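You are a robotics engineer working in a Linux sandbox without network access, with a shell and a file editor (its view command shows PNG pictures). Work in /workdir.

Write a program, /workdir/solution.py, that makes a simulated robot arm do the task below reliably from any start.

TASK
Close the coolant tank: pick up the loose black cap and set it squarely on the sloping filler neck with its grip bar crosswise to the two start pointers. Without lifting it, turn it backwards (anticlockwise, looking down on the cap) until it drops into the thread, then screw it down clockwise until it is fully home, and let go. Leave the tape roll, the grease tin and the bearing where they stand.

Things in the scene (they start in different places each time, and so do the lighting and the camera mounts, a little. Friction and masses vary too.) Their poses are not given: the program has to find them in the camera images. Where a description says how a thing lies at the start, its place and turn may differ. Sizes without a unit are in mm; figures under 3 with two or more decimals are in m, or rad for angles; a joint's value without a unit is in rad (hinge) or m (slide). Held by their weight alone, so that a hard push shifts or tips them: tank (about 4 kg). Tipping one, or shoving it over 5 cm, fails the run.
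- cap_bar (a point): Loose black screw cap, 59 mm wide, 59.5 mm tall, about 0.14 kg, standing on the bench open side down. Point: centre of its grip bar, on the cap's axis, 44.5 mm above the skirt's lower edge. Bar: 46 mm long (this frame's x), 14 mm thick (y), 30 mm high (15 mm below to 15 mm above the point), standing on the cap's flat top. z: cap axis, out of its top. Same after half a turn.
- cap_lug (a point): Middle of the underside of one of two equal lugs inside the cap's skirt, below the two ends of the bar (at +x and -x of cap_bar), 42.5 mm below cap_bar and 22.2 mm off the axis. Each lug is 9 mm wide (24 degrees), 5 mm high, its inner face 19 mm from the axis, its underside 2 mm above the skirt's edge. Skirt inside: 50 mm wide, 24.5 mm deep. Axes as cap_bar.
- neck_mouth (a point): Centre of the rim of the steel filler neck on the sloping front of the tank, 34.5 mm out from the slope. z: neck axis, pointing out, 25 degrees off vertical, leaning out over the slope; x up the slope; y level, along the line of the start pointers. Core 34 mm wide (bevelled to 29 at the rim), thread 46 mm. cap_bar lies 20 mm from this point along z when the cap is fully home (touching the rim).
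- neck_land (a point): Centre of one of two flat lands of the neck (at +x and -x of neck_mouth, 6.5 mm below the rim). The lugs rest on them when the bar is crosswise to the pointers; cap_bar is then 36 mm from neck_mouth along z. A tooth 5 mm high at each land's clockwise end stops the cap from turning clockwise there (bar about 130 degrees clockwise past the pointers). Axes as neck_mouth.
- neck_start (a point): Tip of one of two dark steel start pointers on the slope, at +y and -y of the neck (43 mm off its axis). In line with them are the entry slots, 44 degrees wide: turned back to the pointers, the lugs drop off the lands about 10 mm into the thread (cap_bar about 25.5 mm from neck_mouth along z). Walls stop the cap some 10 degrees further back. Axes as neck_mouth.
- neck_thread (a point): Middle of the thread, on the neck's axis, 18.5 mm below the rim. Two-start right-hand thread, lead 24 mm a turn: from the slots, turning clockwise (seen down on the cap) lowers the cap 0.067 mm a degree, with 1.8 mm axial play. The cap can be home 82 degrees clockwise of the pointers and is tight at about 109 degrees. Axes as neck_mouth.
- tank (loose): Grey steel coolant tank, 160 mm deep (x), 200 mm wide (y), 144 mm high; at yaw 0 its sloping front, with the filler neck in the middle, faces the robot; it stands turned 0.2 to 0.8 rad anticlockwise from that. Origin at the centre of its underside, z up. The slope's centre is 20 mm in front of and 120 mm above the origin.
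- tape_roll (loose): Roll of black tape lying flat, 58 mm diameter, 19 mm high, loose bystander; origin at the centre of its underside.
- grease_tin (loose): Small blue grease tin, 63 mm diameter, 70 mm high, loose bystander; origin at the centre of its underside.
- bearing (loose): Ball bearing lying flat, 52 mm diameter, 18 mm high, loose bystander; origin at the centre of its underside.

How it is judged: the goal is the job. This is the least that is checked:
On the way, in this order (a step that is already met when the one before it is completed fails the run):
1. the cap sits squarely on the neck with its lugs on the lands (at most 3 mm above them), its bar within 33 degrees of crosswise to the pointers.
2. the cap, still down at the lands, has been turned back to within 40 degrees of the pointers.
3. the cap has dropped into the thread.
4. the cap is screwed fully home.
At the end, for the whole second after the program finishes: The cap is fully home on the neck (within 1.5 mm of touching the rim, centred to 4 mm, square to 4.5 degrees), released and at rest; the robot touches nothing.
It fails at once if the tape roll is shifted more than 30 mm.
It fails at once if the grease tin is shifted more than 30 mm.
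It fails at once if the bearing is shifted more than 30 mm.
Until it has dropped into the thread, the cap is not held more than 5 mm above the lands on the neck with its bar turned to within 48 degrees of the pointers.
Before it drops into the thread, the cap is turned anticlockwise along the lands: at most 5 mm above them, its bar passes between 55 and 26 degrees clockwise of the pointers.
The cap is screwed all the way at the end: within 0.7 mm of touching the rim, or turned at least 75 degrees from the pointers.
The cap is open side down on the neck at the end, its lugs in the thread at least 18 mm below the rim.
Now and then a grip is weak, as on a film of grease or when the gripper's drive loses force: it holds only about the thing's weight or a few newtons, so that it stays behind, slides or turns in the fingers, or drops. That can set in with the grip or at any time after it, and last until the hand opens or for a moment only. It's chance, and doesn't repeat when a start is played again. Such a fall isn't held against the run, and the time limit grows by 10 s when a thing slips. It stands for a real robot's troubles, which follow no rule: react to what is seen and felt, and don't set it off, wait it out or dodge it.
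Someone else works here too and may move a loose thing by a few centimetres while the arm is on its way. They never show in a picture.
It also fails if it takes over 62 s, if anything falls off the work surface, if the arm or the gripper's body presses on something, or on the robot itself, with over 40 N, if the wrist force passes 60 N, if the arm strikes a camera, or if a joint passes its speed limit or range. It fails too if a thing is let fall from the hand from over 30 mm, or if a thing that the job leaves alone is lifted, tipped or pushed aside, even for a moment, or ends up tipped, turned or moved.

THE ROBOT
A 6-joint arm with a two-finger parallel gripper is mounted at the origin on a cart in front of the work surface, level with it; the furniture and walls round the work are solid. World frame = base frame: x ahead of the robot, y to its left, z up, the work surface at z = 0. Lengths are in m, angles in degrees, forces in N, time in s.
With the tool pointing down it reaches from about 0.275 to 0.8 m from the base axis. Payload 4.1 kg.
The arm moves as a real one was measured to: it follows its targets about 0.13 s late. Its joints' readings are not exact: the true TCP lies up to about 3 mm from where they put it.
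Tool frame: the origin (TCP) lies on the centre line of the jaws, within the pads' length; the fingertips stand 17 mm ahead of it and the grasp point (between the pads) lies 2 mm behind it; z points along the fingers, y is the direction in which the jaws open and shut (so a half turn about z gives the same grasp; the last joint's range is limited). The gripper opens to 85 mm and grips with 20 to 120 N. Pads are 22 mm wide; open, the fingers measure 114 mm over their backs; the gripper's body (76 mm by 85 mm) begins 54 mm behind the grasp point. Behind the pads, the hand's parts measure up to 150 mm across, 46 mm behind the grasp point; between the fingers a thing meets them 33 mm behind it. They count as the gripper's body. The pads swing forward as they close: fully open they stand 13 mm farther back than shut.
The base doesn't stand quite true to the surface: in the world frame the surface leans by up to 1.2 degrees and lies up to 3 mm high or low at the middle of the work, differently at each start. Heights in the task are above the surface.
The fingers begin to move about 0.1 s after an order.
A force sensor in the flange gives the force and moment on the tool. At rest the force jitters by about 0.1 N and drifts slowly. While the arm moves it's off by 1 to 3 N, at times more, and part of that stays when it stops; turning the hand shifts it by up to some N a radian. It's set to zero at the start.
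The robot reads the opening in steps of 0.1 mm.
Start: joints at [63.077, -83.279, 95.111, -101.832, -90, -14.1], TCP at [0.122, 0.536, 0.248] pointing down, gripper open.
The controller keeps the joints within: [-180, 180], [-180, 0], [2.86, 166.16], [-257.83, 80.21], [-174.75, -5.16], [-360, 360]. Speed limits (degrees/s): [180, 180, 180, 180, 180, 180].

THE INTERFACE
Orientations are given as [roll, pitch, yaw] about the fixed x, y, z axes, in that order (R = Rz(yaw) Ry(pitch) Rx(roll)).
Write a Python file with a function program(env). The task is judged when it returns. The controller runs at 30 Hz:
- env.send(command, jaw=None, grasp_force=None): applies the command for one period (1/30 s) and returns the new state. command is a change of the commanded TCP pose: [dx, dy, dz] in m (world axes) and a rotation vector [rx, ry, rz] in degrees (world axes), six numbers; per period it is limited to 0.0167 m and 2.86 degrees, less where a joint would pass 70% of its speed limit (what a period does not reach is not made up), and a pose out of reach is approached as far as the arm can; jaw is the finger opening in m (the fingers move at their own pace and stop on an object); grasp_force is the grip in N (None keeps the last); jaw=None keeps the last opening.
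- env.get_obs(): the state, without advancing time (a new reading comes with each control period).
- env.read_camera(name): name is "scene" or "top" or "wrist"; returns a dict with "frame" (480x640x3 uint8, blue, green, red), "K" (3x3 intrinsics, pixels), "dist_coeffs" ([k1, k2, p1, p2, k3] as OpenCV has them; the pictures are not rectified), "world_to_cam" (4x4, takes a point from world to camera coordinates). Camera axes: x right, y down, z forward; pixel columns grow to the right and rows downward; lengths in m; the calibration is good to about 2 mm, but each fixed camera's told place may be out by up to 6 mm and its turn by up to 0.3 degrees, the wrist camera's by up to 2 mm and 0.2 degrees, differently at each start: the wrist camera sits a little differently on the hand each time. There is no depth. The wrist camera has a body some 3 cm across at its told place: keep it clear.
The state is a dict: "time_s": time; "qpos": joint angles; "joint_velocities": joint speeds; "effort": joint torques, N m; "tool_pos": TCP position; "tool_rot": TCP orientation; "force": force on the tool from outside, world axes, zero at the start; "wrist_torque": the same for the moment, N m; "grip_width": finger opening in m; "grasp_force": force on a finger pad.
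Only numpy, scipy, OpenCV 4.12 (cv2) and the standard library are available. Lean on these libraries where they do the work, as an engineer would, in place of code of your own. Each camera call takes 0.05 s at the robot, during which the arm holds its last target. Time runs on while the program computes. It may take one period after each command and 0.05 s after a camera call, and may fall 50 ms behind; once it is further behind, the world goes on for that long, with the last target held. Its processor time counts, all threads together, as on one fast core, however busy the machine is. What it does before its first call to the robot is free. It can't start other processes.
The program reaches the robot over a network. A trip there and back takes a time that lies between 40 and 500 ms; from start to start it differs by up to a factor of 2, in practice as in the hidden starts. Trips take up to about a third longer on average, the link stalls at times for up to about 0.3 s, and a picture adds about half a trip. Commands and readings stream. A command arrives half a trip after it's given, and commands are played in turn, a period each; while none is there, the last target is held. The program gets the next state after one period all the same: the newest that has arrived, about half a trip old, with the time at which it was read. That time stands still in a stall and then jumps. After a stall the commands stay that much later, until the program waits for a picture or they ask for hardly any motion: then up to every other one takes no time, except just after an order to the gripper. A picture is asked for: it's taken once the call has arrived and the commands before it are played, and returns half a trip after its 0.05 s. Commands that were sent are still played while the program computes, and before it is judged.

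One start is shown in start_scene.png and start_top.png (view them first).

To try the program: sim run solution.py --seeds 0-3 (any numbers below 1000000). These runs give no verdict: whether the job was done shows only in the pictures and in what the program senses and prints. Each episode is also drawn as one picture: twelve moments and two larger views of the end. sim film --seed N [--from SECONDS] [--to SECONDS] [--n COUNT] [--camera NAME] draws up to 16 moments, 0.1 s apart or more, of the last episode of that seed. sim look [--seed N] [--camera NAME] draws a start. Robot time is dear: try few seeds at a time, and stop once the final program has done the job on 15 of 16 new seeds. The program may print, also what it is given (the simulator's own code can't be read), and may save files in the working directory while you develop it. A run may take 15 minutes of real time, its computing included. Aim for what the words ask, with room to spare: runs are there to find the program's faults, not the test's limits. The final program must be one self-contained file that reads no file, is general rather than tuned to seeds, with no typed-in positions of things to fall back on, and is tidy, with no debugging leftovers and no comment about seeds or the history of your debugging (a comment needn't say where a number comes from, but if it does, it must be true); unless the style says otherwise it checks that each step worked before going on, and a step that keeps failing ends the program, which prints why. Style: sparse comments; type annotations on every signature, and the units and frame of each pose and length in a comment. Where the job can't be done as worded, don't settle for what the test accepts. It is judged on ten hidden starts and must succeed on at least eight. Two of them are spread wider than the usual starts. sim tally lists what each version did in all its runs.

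View /workdir/start_scene.png

View /workdir/start_top.png

```bash
cd /workdir; ls -la; sim --help; sim run --help; sim look --help; sim film --help; nproc; python3 -V
```

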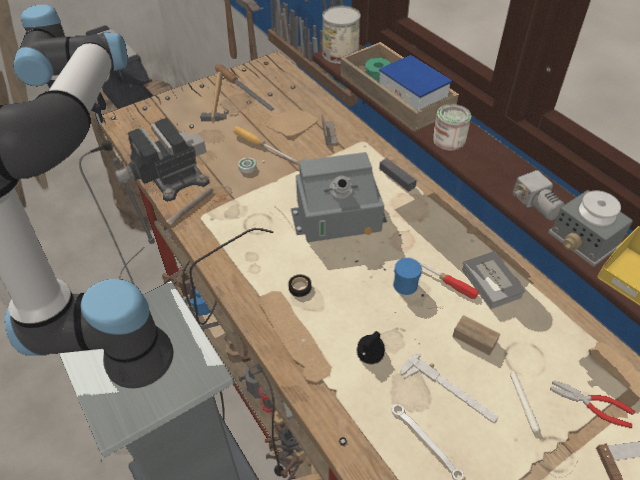

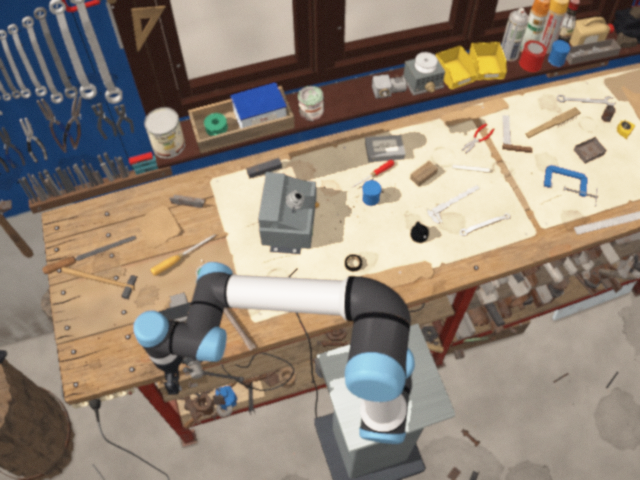

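```text
total 936
drwxr-xr-x  3 agent agent   4096 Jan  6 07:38 .
drwxr-xr-x 23 root  root    4096 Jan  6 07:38 ..
drwxr-xr-x  2 agent agent   4096 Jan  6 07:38 pics
-rw-r--r--  1 agent agent 472555 Jan  1  1970 start_scene.png
-rw-r--r--  1 agent agent 466988 Jan  1  1970 start_top.png
usage: sim [-h] {run,look,film,tally} ...

positional arguments:
  {run,look,film,tally}

options:
  -h, --help            show this help message and exit
usage: sim run [-h] [--seeds SEEDS] [--film] program

positional arguments:
  program

options:
  -h, --help     show this help message and exit
  --seeds SEEDS
  --film
usage: sim look [-h] [--seed SEED] [--camera CAMERA]

options:
  -h, --help       show this help message and exit
  --seed SEED
  --camera CAMERA
usage: sim film [-h] [--seed SEED] [--from START] [--to STOP] [--n N]
                [--camera CAMERA]

options:
  -h, --help       show this help message and exit
  --seed SEED
  --from START
  --to STOP
  --n N
  --camera CAMERA
4
Python 3.13.15
```

```bash
cd /workdir; for s in 1 2 3 4 5 6; do sim look --seed $s --camera scene; done; sim look --seed 1 --camera wrist; ls pics
cat > probe0.py <<'E'
import numpy as np, cv2, pickle
def program(env):
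    np.set_printoptions(precision=4, suppress=True)
    print(env.get_obs())
    for n in ("scene","top","wrist"):
        c=env.read_camera(n); print(n,{k:v for k,v in c.items() if k!='frame'}); print(np.linalg.inv(c['world_to_cam']), env.get_obs()['time_s'])
    for i in range(30):
        s=env.send([0,0,0.002 if i<10 else 0,0,0,0]); print(s['time_s'],s['tool_pos'],s['tool_rot'],s['force'])
E
sim run probe0.py --seeds 0
```

```text
picture: /workdir/pics/look_1.png
picture: /workdir/pics/look_2.png
picture: /workdir/pics/look_3.png
picture: /workdir/pics/look_4.png
picture: /workdir/pics/look_5.png
picture: /workdir/pics/look_6.png
picture: /workdir/pics/look_7.png
look_1.png
look_2.png
look_3.png
look_4.png
look_5.png
look_6.png
look_7.png
seed 0: ran (2.73 s)
  peaks (forces smoothed over 0.04 s; joint_speed as a share of its limit): {'wrist_N': 0.53, 'joint_speed': 0.05}
  printed:
    {'time_s': 0.0, 'qpos': array([  63.0765,  -83.2794,   95.1115, -101.8316,  -90.0002,  -14.1009]), 'joint_velocities': array([ 0.0957, -0.0542, -0.1769, -0.0956, -0.1682, -0.0184]), 'effort': array([ -0.0044, -28.3758, -22.6265,  -2.5029,  -0.0088,   0.0014]), 'tool_pos': array([0.1221, 0.5363, 0.2483]), 'tool_rot': array([179.9999,   0.0005,  77.1774]), 'force': array([0., 0., 0.]), 'wrist_torque': array([-0.    , -0.0006,  0.0004]), 'grasp_force': 0.0, 'grip_width': 0.085396}
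    scene {'K': array([[587.5824,   0.    , 309.0112],
           [  0.    , 587.5824, 229.672 ],
           [  0.    ,   0.    ,   1.    ]]), 'dist_coeffs': array([-0.0429,  0.    ,  0.    ,  0.    ,  0.    ]), 'world_to_cam': array([[ 0.8416, -0.5392, -0.0301, -0.3762],
           [-0.4087, -0.5994, -0.6882,  0.2705],
           [ 0.353 ,  0.5915, -0.7249,  1.3071],
           [ 0.    ,  0.    ,  0.    ,  1.    ]])}
    [[ 0.8416 -0.4087  0.353  -0.0343]
     [-0.5392 -0.5994  0.5915 -0.8139]
     [-0.0301 -0.6882 -0.7249  1.1223]
     [ 0.      0.      0.      1.    ]] 0.1083
    top {'K': array([[656.1556,   0.    , 320.5839],
           [  0.    , 656.1556, 231.422 ],
           [  0.    ,   0.    ,   1.    ]]), 'dist_coeffs': array([-0.2298,  0.    ,  0.    ,  0.    ,  0.    ]), 'world_to_cam': array([[-0.3272, -0.9449, -0.0068,  0.1892],
           [-0.8084,  0.2837, -0.5157,  0.4408],
           [ 0.4892, -0.1633, -0.8567,  1.8396],
           [ 0.    ,  0.    ,  0.    ,  1.    ]])}
    [[-0.3272 -0.8084  0.4892 -0.4818]
     [-0.9449  0.2837 -0.1633  0.354 ]
     [-0.0068 -0.5157 -0.8567  1.8047]
     [ 0.      0.      0.      1.    ]] 0.2417
    wrist {'K': array([[501.9842,   0.    , 322.0387],
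           [  0.    , 501.9842, 248.2604],
           [  0.    ,   0.    ,   1.    ]]), 'dist_coeffs': array([-0.1245,  0.    ,  0.    ,  0.    ,  0.    ]), 'world_to_cam': array([[ 0.9751, -0.222 ,  0.0007, -0.007 ],
           [-0.2111, -0.9267,  0.311 ,  0.4817],
           [-0.0684, -0.3034, -0.9504,  0.5503],
           [ 0.    ,  0.    ,  0.    ,  1.    ]])}
    [[ 0.9751 -0.2111 -0.0684  0.1462]
     [-0.222  -0.9267 -0.3034  0.6118]
     [ 0.0007  0.311  -0.9504  0.3732]
     [ 0.      0.      0.      1.    ]] 0.3583
    0.4 [0.122  0.5363 0.2483] [179.9997  -0.0002  77.1774] [0.1206 0.1114 0.0997]
    0.4333 [0.1221 0.5363 0.2483] [179.9997  -0.0002  77.1767] [-0.0801  0.0172 -0.083 ]
    0.4667 [0.122  0.5363 0.2483] [-179.9993    0.0038   77.1781] [-0.2625  0.04   -0.2744]
    0.4917 [0.122  0.5362 0.2485] [-179.9959    0.0172   77.1767] [ 0.0052  0.3518 -0.7822]
    0.525 [0.122  0.5362 0.2492] [-179.9936    0.0265   77.1767] [-0.2261 -0.043  -1.7328]
    0.5667 [0.122  0.5362 0.2507] [-179.9934    0.0272   77.1767] [-0.1196  0.476  -1.8883]
    0.5917 [0.122  0.5362 0.2518] [-179.9944    0.0204   77.1767] [-1.0193  0.835  -2.0365]
    0.625 [0.122  0.5362 0.2534] [-179.9957    0.015    77.1767] [-0.6698  0.0466 -1.0568]
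    0.6583 [0.122  0.5363 0.2552] [-179.9971    0.0125   77.1774] [-0.5585  0.52   -0.332 ]
    0.7 [0.122  0.5363 0.2575] [-179.9981    0.0085   77.1774] [-1.2477  0.1345 -0.8937]
    0.7167 [0.122  0.5363 0.2585] [-179.9981    0.0085   77.1774] [-0.7035  0.2102 -1.278 ]
    0.7167 [0.122  0.5363 0.2585] [-179.9981    0.0085   77.1774] [-0.7035  0.2102 -1.278 ]
    0.8 [0.1221 0.5363 0.2634] [-179.9996    0.0025   77.1774] [-0.7516  0.7054 -0.6022]
    0.8333 [0.1221 0.5363 0.2651] [179.9964  -0.0107  77.1767] [-1.0791 -0.0282  0.931 ]
    0.8667 [0.1221 0.5364 0.2665] [179.9934  -0.0255  77.1774] [-0.1443 -0.527  -0.3893]
    0.9 [0.1221 0.5364 0.2673] [179.9927  -0.0282  77.1774] [-0.2852  0.0328 -0.3315]
    0.9333 [0.1221 0.5363 0.2677] [179.9942  -0.025   77.1781] [-0.1342 -0.0183 -1.3023]
    0.9667 [0.1221 0.5363 0.268 ] [179.9952  -0.0182  77.1774] [-0.2224 -0.4674 -0.8126]
    1.0 [0.1221 0.5363 0.2681] [179.9971  -0.0137  77.1774] [ 0.3367  0.1928 -1.0658]
    1.025 [0.1221 0.5363 0.2682] [179.9974  -0.0095  77.1774] [ 1.0476  0.3976 -1.0891]
    1.0667 [0.1221 0.5363 0.2683] [179.9977  -0.0082  77.1781] [ 0.2793  0.3638 -0.6208]
    1.1 [0.1221 0.5363 0.2683] [179.9979  -0.0075  77.1774] [ 0.229   0.1313 -0.8254]
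    1.125 [0.1221 0.5363 0.2683] [179.9989  -0.0035  77.1774] [ 0.1076  0.0705 -0.8595]
    1.1667 [0.122  0.5363 0.2683] [179.9994  -0.0015  77.1774] [ 0.2436  0.3252 -1.0609]
    1.2 [0.1221 0.5363 0.2683] [179.9996  -0.0008  77.1774] [ 0.4732  0.3542 -1.0487]
    1.2333 [0.122  0.5363 0.2683] [-179.9998   -0.001    77.1774] [ 0.1801 -0.0808 -1.1207]
    1.2667 [0.122  0.5363 0.2683] [179.9997  -0.0002  77.1781] [ 0.5954  0.3305 -1.1987]
    1.3 [0.1221 0.5363 0.2683] [179.9997  -0.0002  77.1767] [ 0.4877 -0.0261 -0.7783]
    1.3333 [0.122  0.5363 0.2683] [179.9997  -0.0002  77.1774] [ 0.2507  0.2421 -0.7515]
    1.3667 [0.122  0.5363 0.2683] [179.9997  -0.0002  77.1781] [ 0.03    0.6071 -0.5863]
seed 0 drawn, picture: /workdir/pics/film_1_0.png
1 run
```

```bash
cd /workdir; python3 -c "
import cv2,numpy as np
a=[cv2.imread(f'pics/look_{i}.png') for i in range(1,7)]
print(a[0].shape)
cv2.imwrite('m.png',np.vstack([np.hstack(a[:3]),np.hstack(a[3:])]))"
```

View /workdir/m.png

View /workdir/pics/look_7.png

```text
(480, 640, 3)
```

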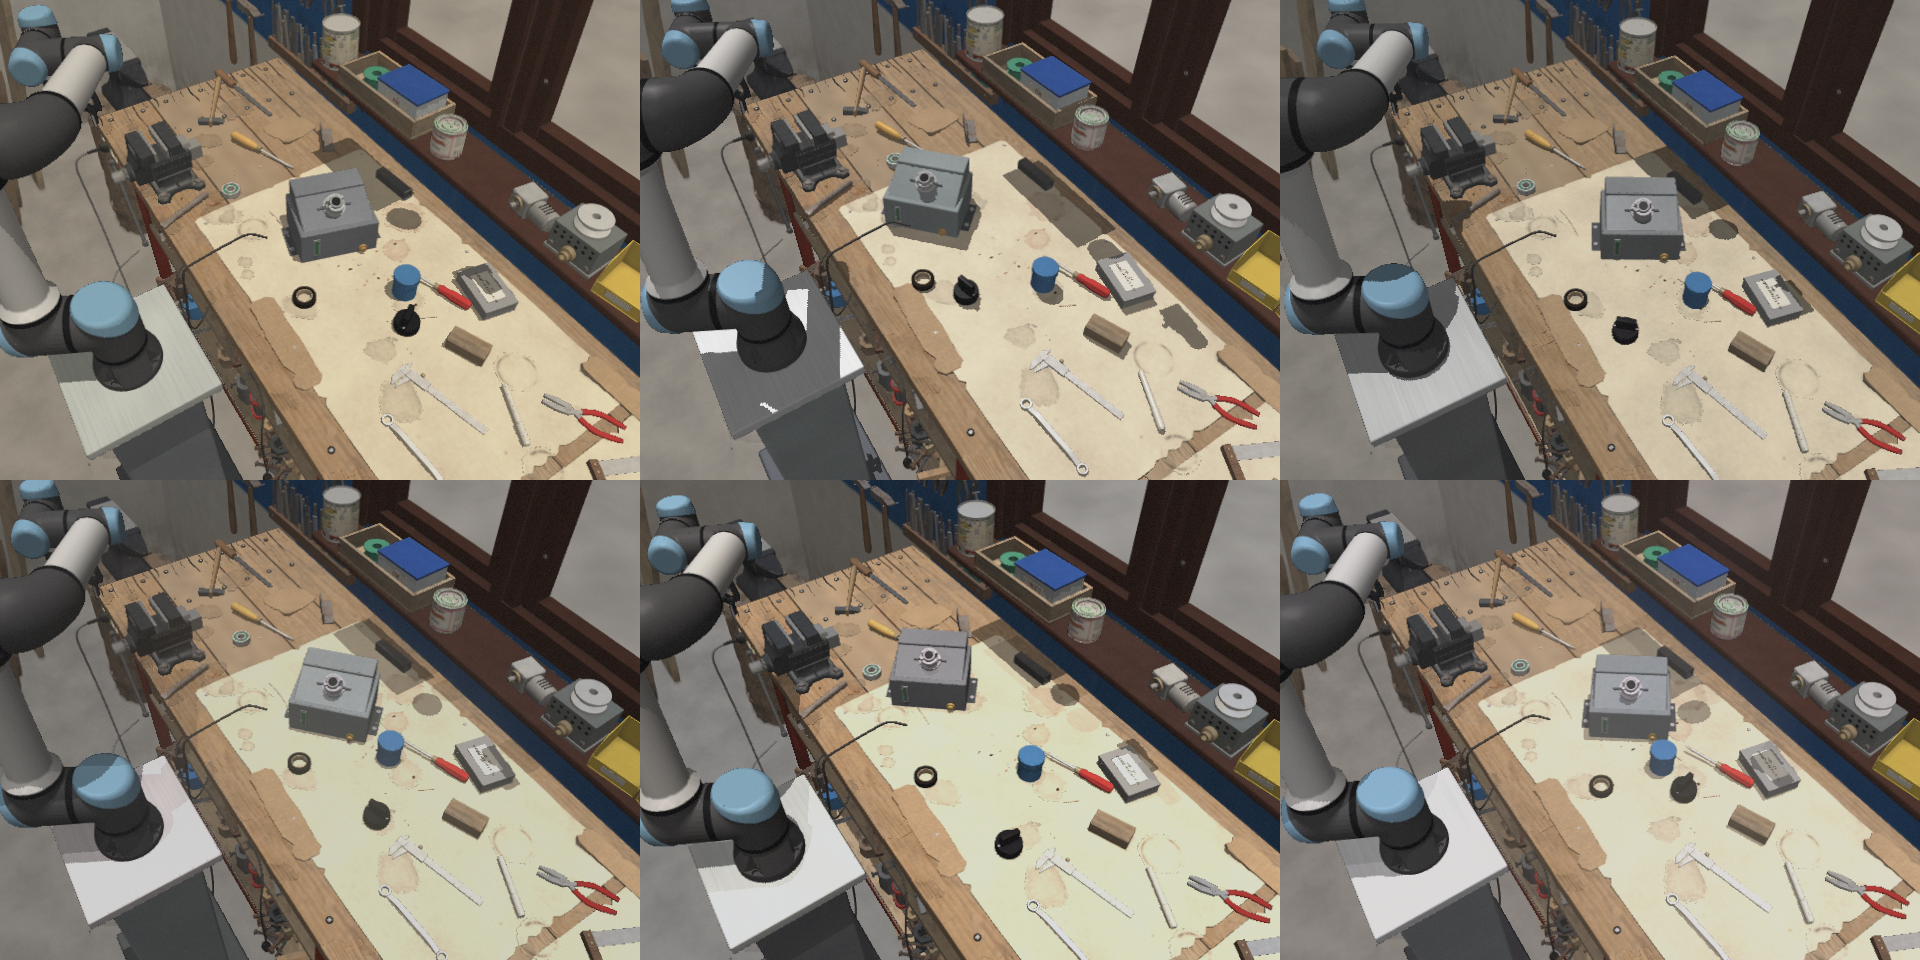

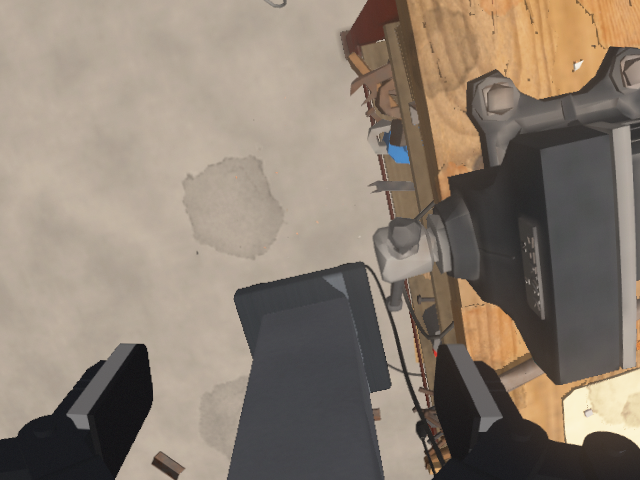

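```bash
cd /workdir; mkdir -p data; cat > probe1.py <<'E'
import numpy as np, cv2, pickle, time, os
from scipy.spatial.transform import Rotation as Rot
def program(env):
    s=env.get_obs()
    st={'p':np.array(s['tool_pos']),'R':Rot.from_euler('xyz',s['tool_rot'],degrees=True)}
    out=[]
    def snap(n):
        c=env.read_camera(n); c=dict(c); c['name']=n; c['obs']=env.get_obs(); out.append(c); return c
    def move(p,R):
        p0,R0=st['p'],st['R']; rv=(R*R0.inv()).as_rotvec(degrees=True); d=np.array(p)-p0
        n=int(max(np.linalg.norm(d)/0.012,np.linalg.norm(rv)/2.5)*1.57)+5
        u=(1-np.cos(np.linspace(0,np.pi,n+1)))/2
        for k in np.diff(u): env.send(np.r_[d*k,rv*k])
        for k in range(10): env.send(np.zeros(6))
        st['p']=np.array(p);st['R']=R
    def down(y): return Rot.from_euler('xyz',[180,0,y],degrees=True)
    c=snap('scene'); snap('top')
    # rough blobs
    f=cv2.GaussianBlur(c['frame'],(0,0),1).astype(float)
    def ortho(z):
        xs,ys=np.meshgrid(np.arange(.3,.75,.004),np.arange(-.35,.45,.004))
        T=c['world_to_cam']; P=np.c_[xs.ravel(),ys.ravel(),np.full(xs.size,z)]
        uv=cv2.projectPoints(P,cv2.Rodrigues(T[:3,:3])[0],T[:3,3],c['K'],c['dist_coeffs'])[0].reshape(*xs.shape,2).astype('f4')
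        return cv2.remap(f,uv[...,0],uv[...,1],1),xs,ys
    o,xs,ys=ortho(.1); m=((o[...,0]>o[...,2]*.93)&(o[...,0]<o[...,2]*1.3)&(o.sum(2)>120)).astype('f4')
    i=np.argmax(cv2.GaussianBlur(m,(0,0),14)); tank=np.array([xs.flat[i],ys.flat[i],.15])
    o,xs,ys=ortho(.025); g=cv2.blur(o.max(2),(11,11)); g[ys>.05]=255; i=np.argmin(g); cap=np.array([xs.flat[i],ys.flat[i],.045])
    print(tank,cap)
    move([.3,.42,.36],down(55))
    R=Rot.from_euler('z',29,degrees=True)*Rot.from_euler('y',-25,degrees=True)*down(0)
    n=-R.as_matrix()[:,2]
    mouth=tank+[-.02,-.01,0]
    move(mouth+n*.17,R); snap('wrist')
    move(mouth+n*.09,R); snap('wrist')
    R2=R*Rot.from_euler('z',-90,degrees=True)
    move(mouth+n*.09,R2); snap('wrist')
    move(mouth+n*.15,R)
    move(cap+[0,0,.25],down(0)); snap('wrist'); snap('scene')
    move(cap+[0,0,.12],down(0)); snap('wrist')
    move(cap+[0,0,.06],down(0)); snap('wrist')
    pickle.dump(out,open(f'data/p1_{len(os.listdir("data"))}_{os.getpid()}.pkl','wb'))
E
sim run probe1.py --seeds 0-3; ls data
```

```text
seed 0: ran (15.32 s)
  peaks (forces smoothed over 0.04 s; joint_speed as a share of its limit): {'wrist_N': 1.46, 'joint_speed': 0.38}
  printed:
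    [0.6   0.022 0.15 ] [ 0.468 -0.078  0.045]
seed 1: ran (16.1 s)
  peaks (forces smoothed over 0.04 s; joint_speed as a share of its limit): {'wrist_N': 1.45, 'joint_speed': 0.38}
  printed:
    [0.572 0.062 0.15 ] [ 0.564 -0.262  0.045]
seed 2: ran (15.22 s)
  peaks (forces smoothed over 0.04 s; joint_speed as a share of its limit): {'wrist_N': 1.44, 'joint_speed': 0.38}; upsets: ['cap was moved 19 mm at 12.4 s']
  printed:
    [0.5   0.162 0.15 ] [ 0.428 -0.126  0.045]
seed 3: ran (15.72 s)
  peaks (forces smoothed over 0.04 s; joint_speed as a share of its limit): {'wrist_N': 1.47, 'joint_speed': 0.38}; upsets: ['cap was moved 25 mm at 11.3 s']
  printed:
    [0.612 0.03  0.15 ] [ 0.424 -0.206  0.045]
seed 0 drawn, picture: /workdir/pics/film_5_0.png
seed 1 drawn, picture: /workdir/pics/film_5_1.png
seed 2 drawn, picture: /workdir/pics/film_5_2.png
seed 3 drawn, picture: /workdir/pics/film_5_3.png
4 run
p1_0_987.pkl
p1_1_986.pkl
p1_2_989.pkl
p1_3_988.pkl
```

```bash
cd /workdir; python3 -c "
import cv2,numpy as np,pickle,glob
for k,f in enumerate(sorted(glob.glob('data/p1*'))):
    o=pickle.load(open(f,'rb')); a=[c['frame'] for c in o if c['name']=='wrist']
    cv2.imwrite(f'm{k}.png',np.vstack([np.hstack(a[:3]),np.hstack(a[3:])]))"
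```

View /workdir/m0.png

View /workdir/m1.png

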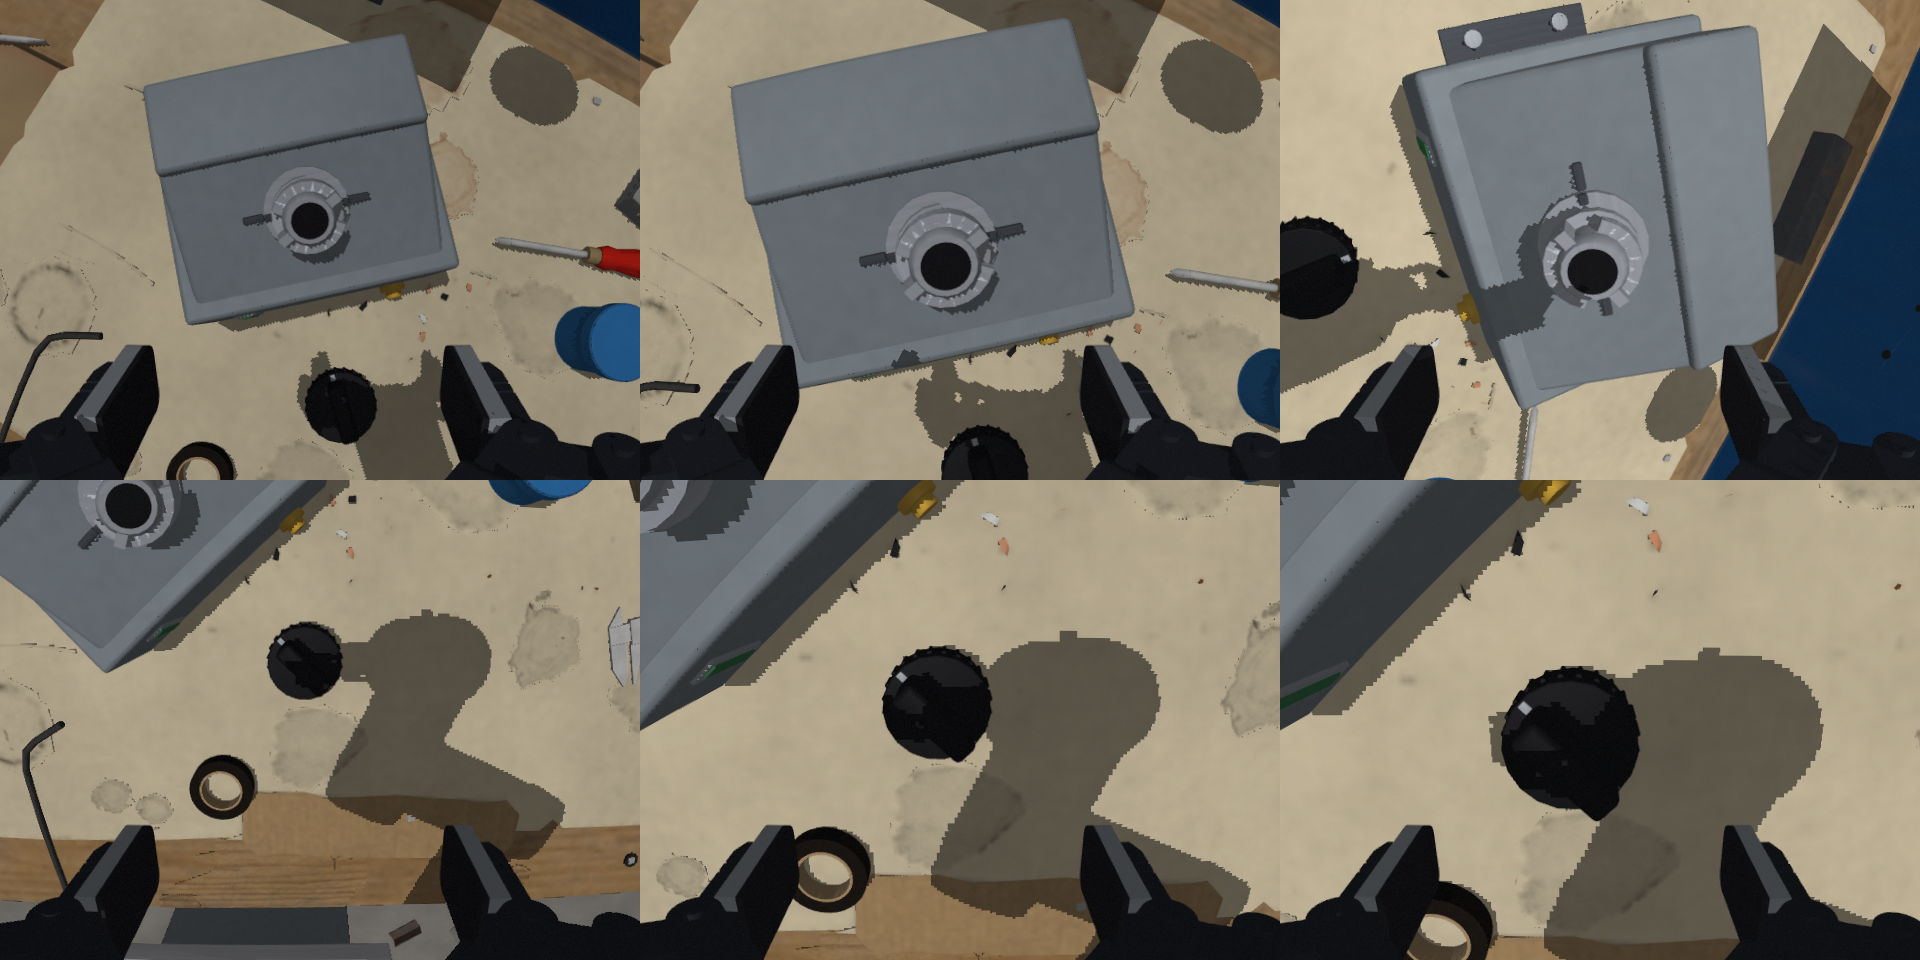

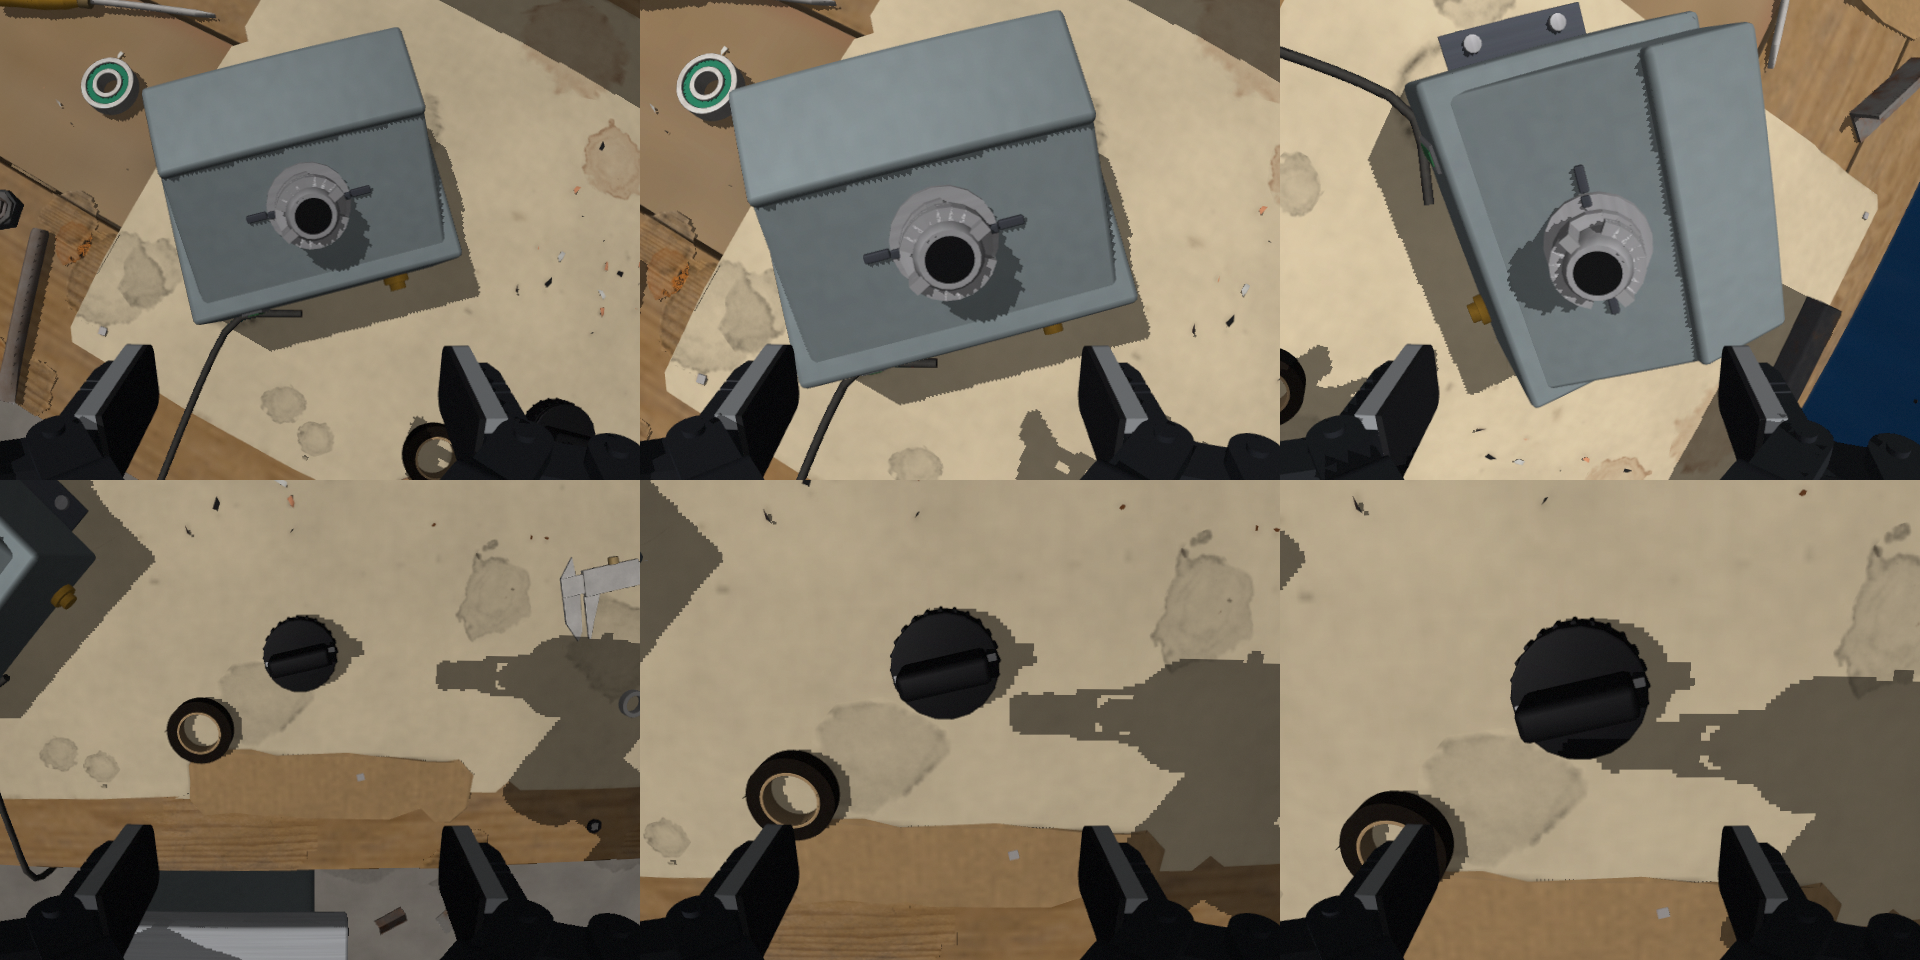

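```bash
cd /workdir; python3 -c "
import cv2,numpy as np,pickle,glob
rows=[];r2=[]
for k,f in enumerate(sorted(glob.glob('data/p1*'))):
    o=pickle.load(open(f,'rb')); a=[c['frame'] for c in o if c['name']=='wrist']
    rows.append(np.vstack([cv2.resize(a[i][150:350,205:405],None,fx=2.4,fy=2.4,interpolation=cv2.INTER_CUBIC) for i in (1,2)]))
    g=lambda x:(255*(x/255.)**.5).astype('u1')
    r2.append(np.vstack([cv2.resize(g(a[i][y:y+240,180:420]),None,fx=2,fy=2,interpolation=cv2.INTER_CUBIC) for i,y in ((4,100),(5,120))]))
    print([c['K'][0,0].round(1) for c in o], o[2]['dist_coeffs'], o[2]['K'][:2,2])
cv2.imwrite('m0.png',np.hstack(rows));cv2.imwrite('m1.png',np.hstack(r2))"
```

View /workdir/m0.png

View /workdir/m1.png

```text
[np.float64(587.6), np.float64(656.2), np.float64(502.0), np.float64(502.0), np.float64(502.0), np.float64(502.0), np.float64(587.6), np.float64(502.0), np.float64(502.0)] [-0.12448635  0.          0.          0.          0.        ] [322.03869255 248.26042467]
[np.float64(587.6), np.float64(656.2), np.float64(502.0), np.float64(502.0), np.float64(502.0), np.float64(502.0), np.float64(587.6), np.float64(502.0), np.float64(502.0)] [-0.12448635  0.          0.          0.          0.        ] [322.03869255 248.26042467]
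[np.float64(587.6), np.float64(656.2), np.float64(502.0), np.float64(502.0), np.float64(502.0), np.float64(502.0), np.float64(587.6), np.float64(502.0), np.float64(502.0)] [-0.12448635  0.          0.          0.          0.        ] [322.03869255 248.26042467]
[np.float64(587.6), np.float64(656.2), np.float64(502.0), np.float64(502.0), np.float64(502.0), np.float64(502.0), np.float64(587.6), np.float64(502.0), np.float64(502.0)] [-0.12448635  0.          0.          0.          0.        ] [322.03869255 248.26042467]
```

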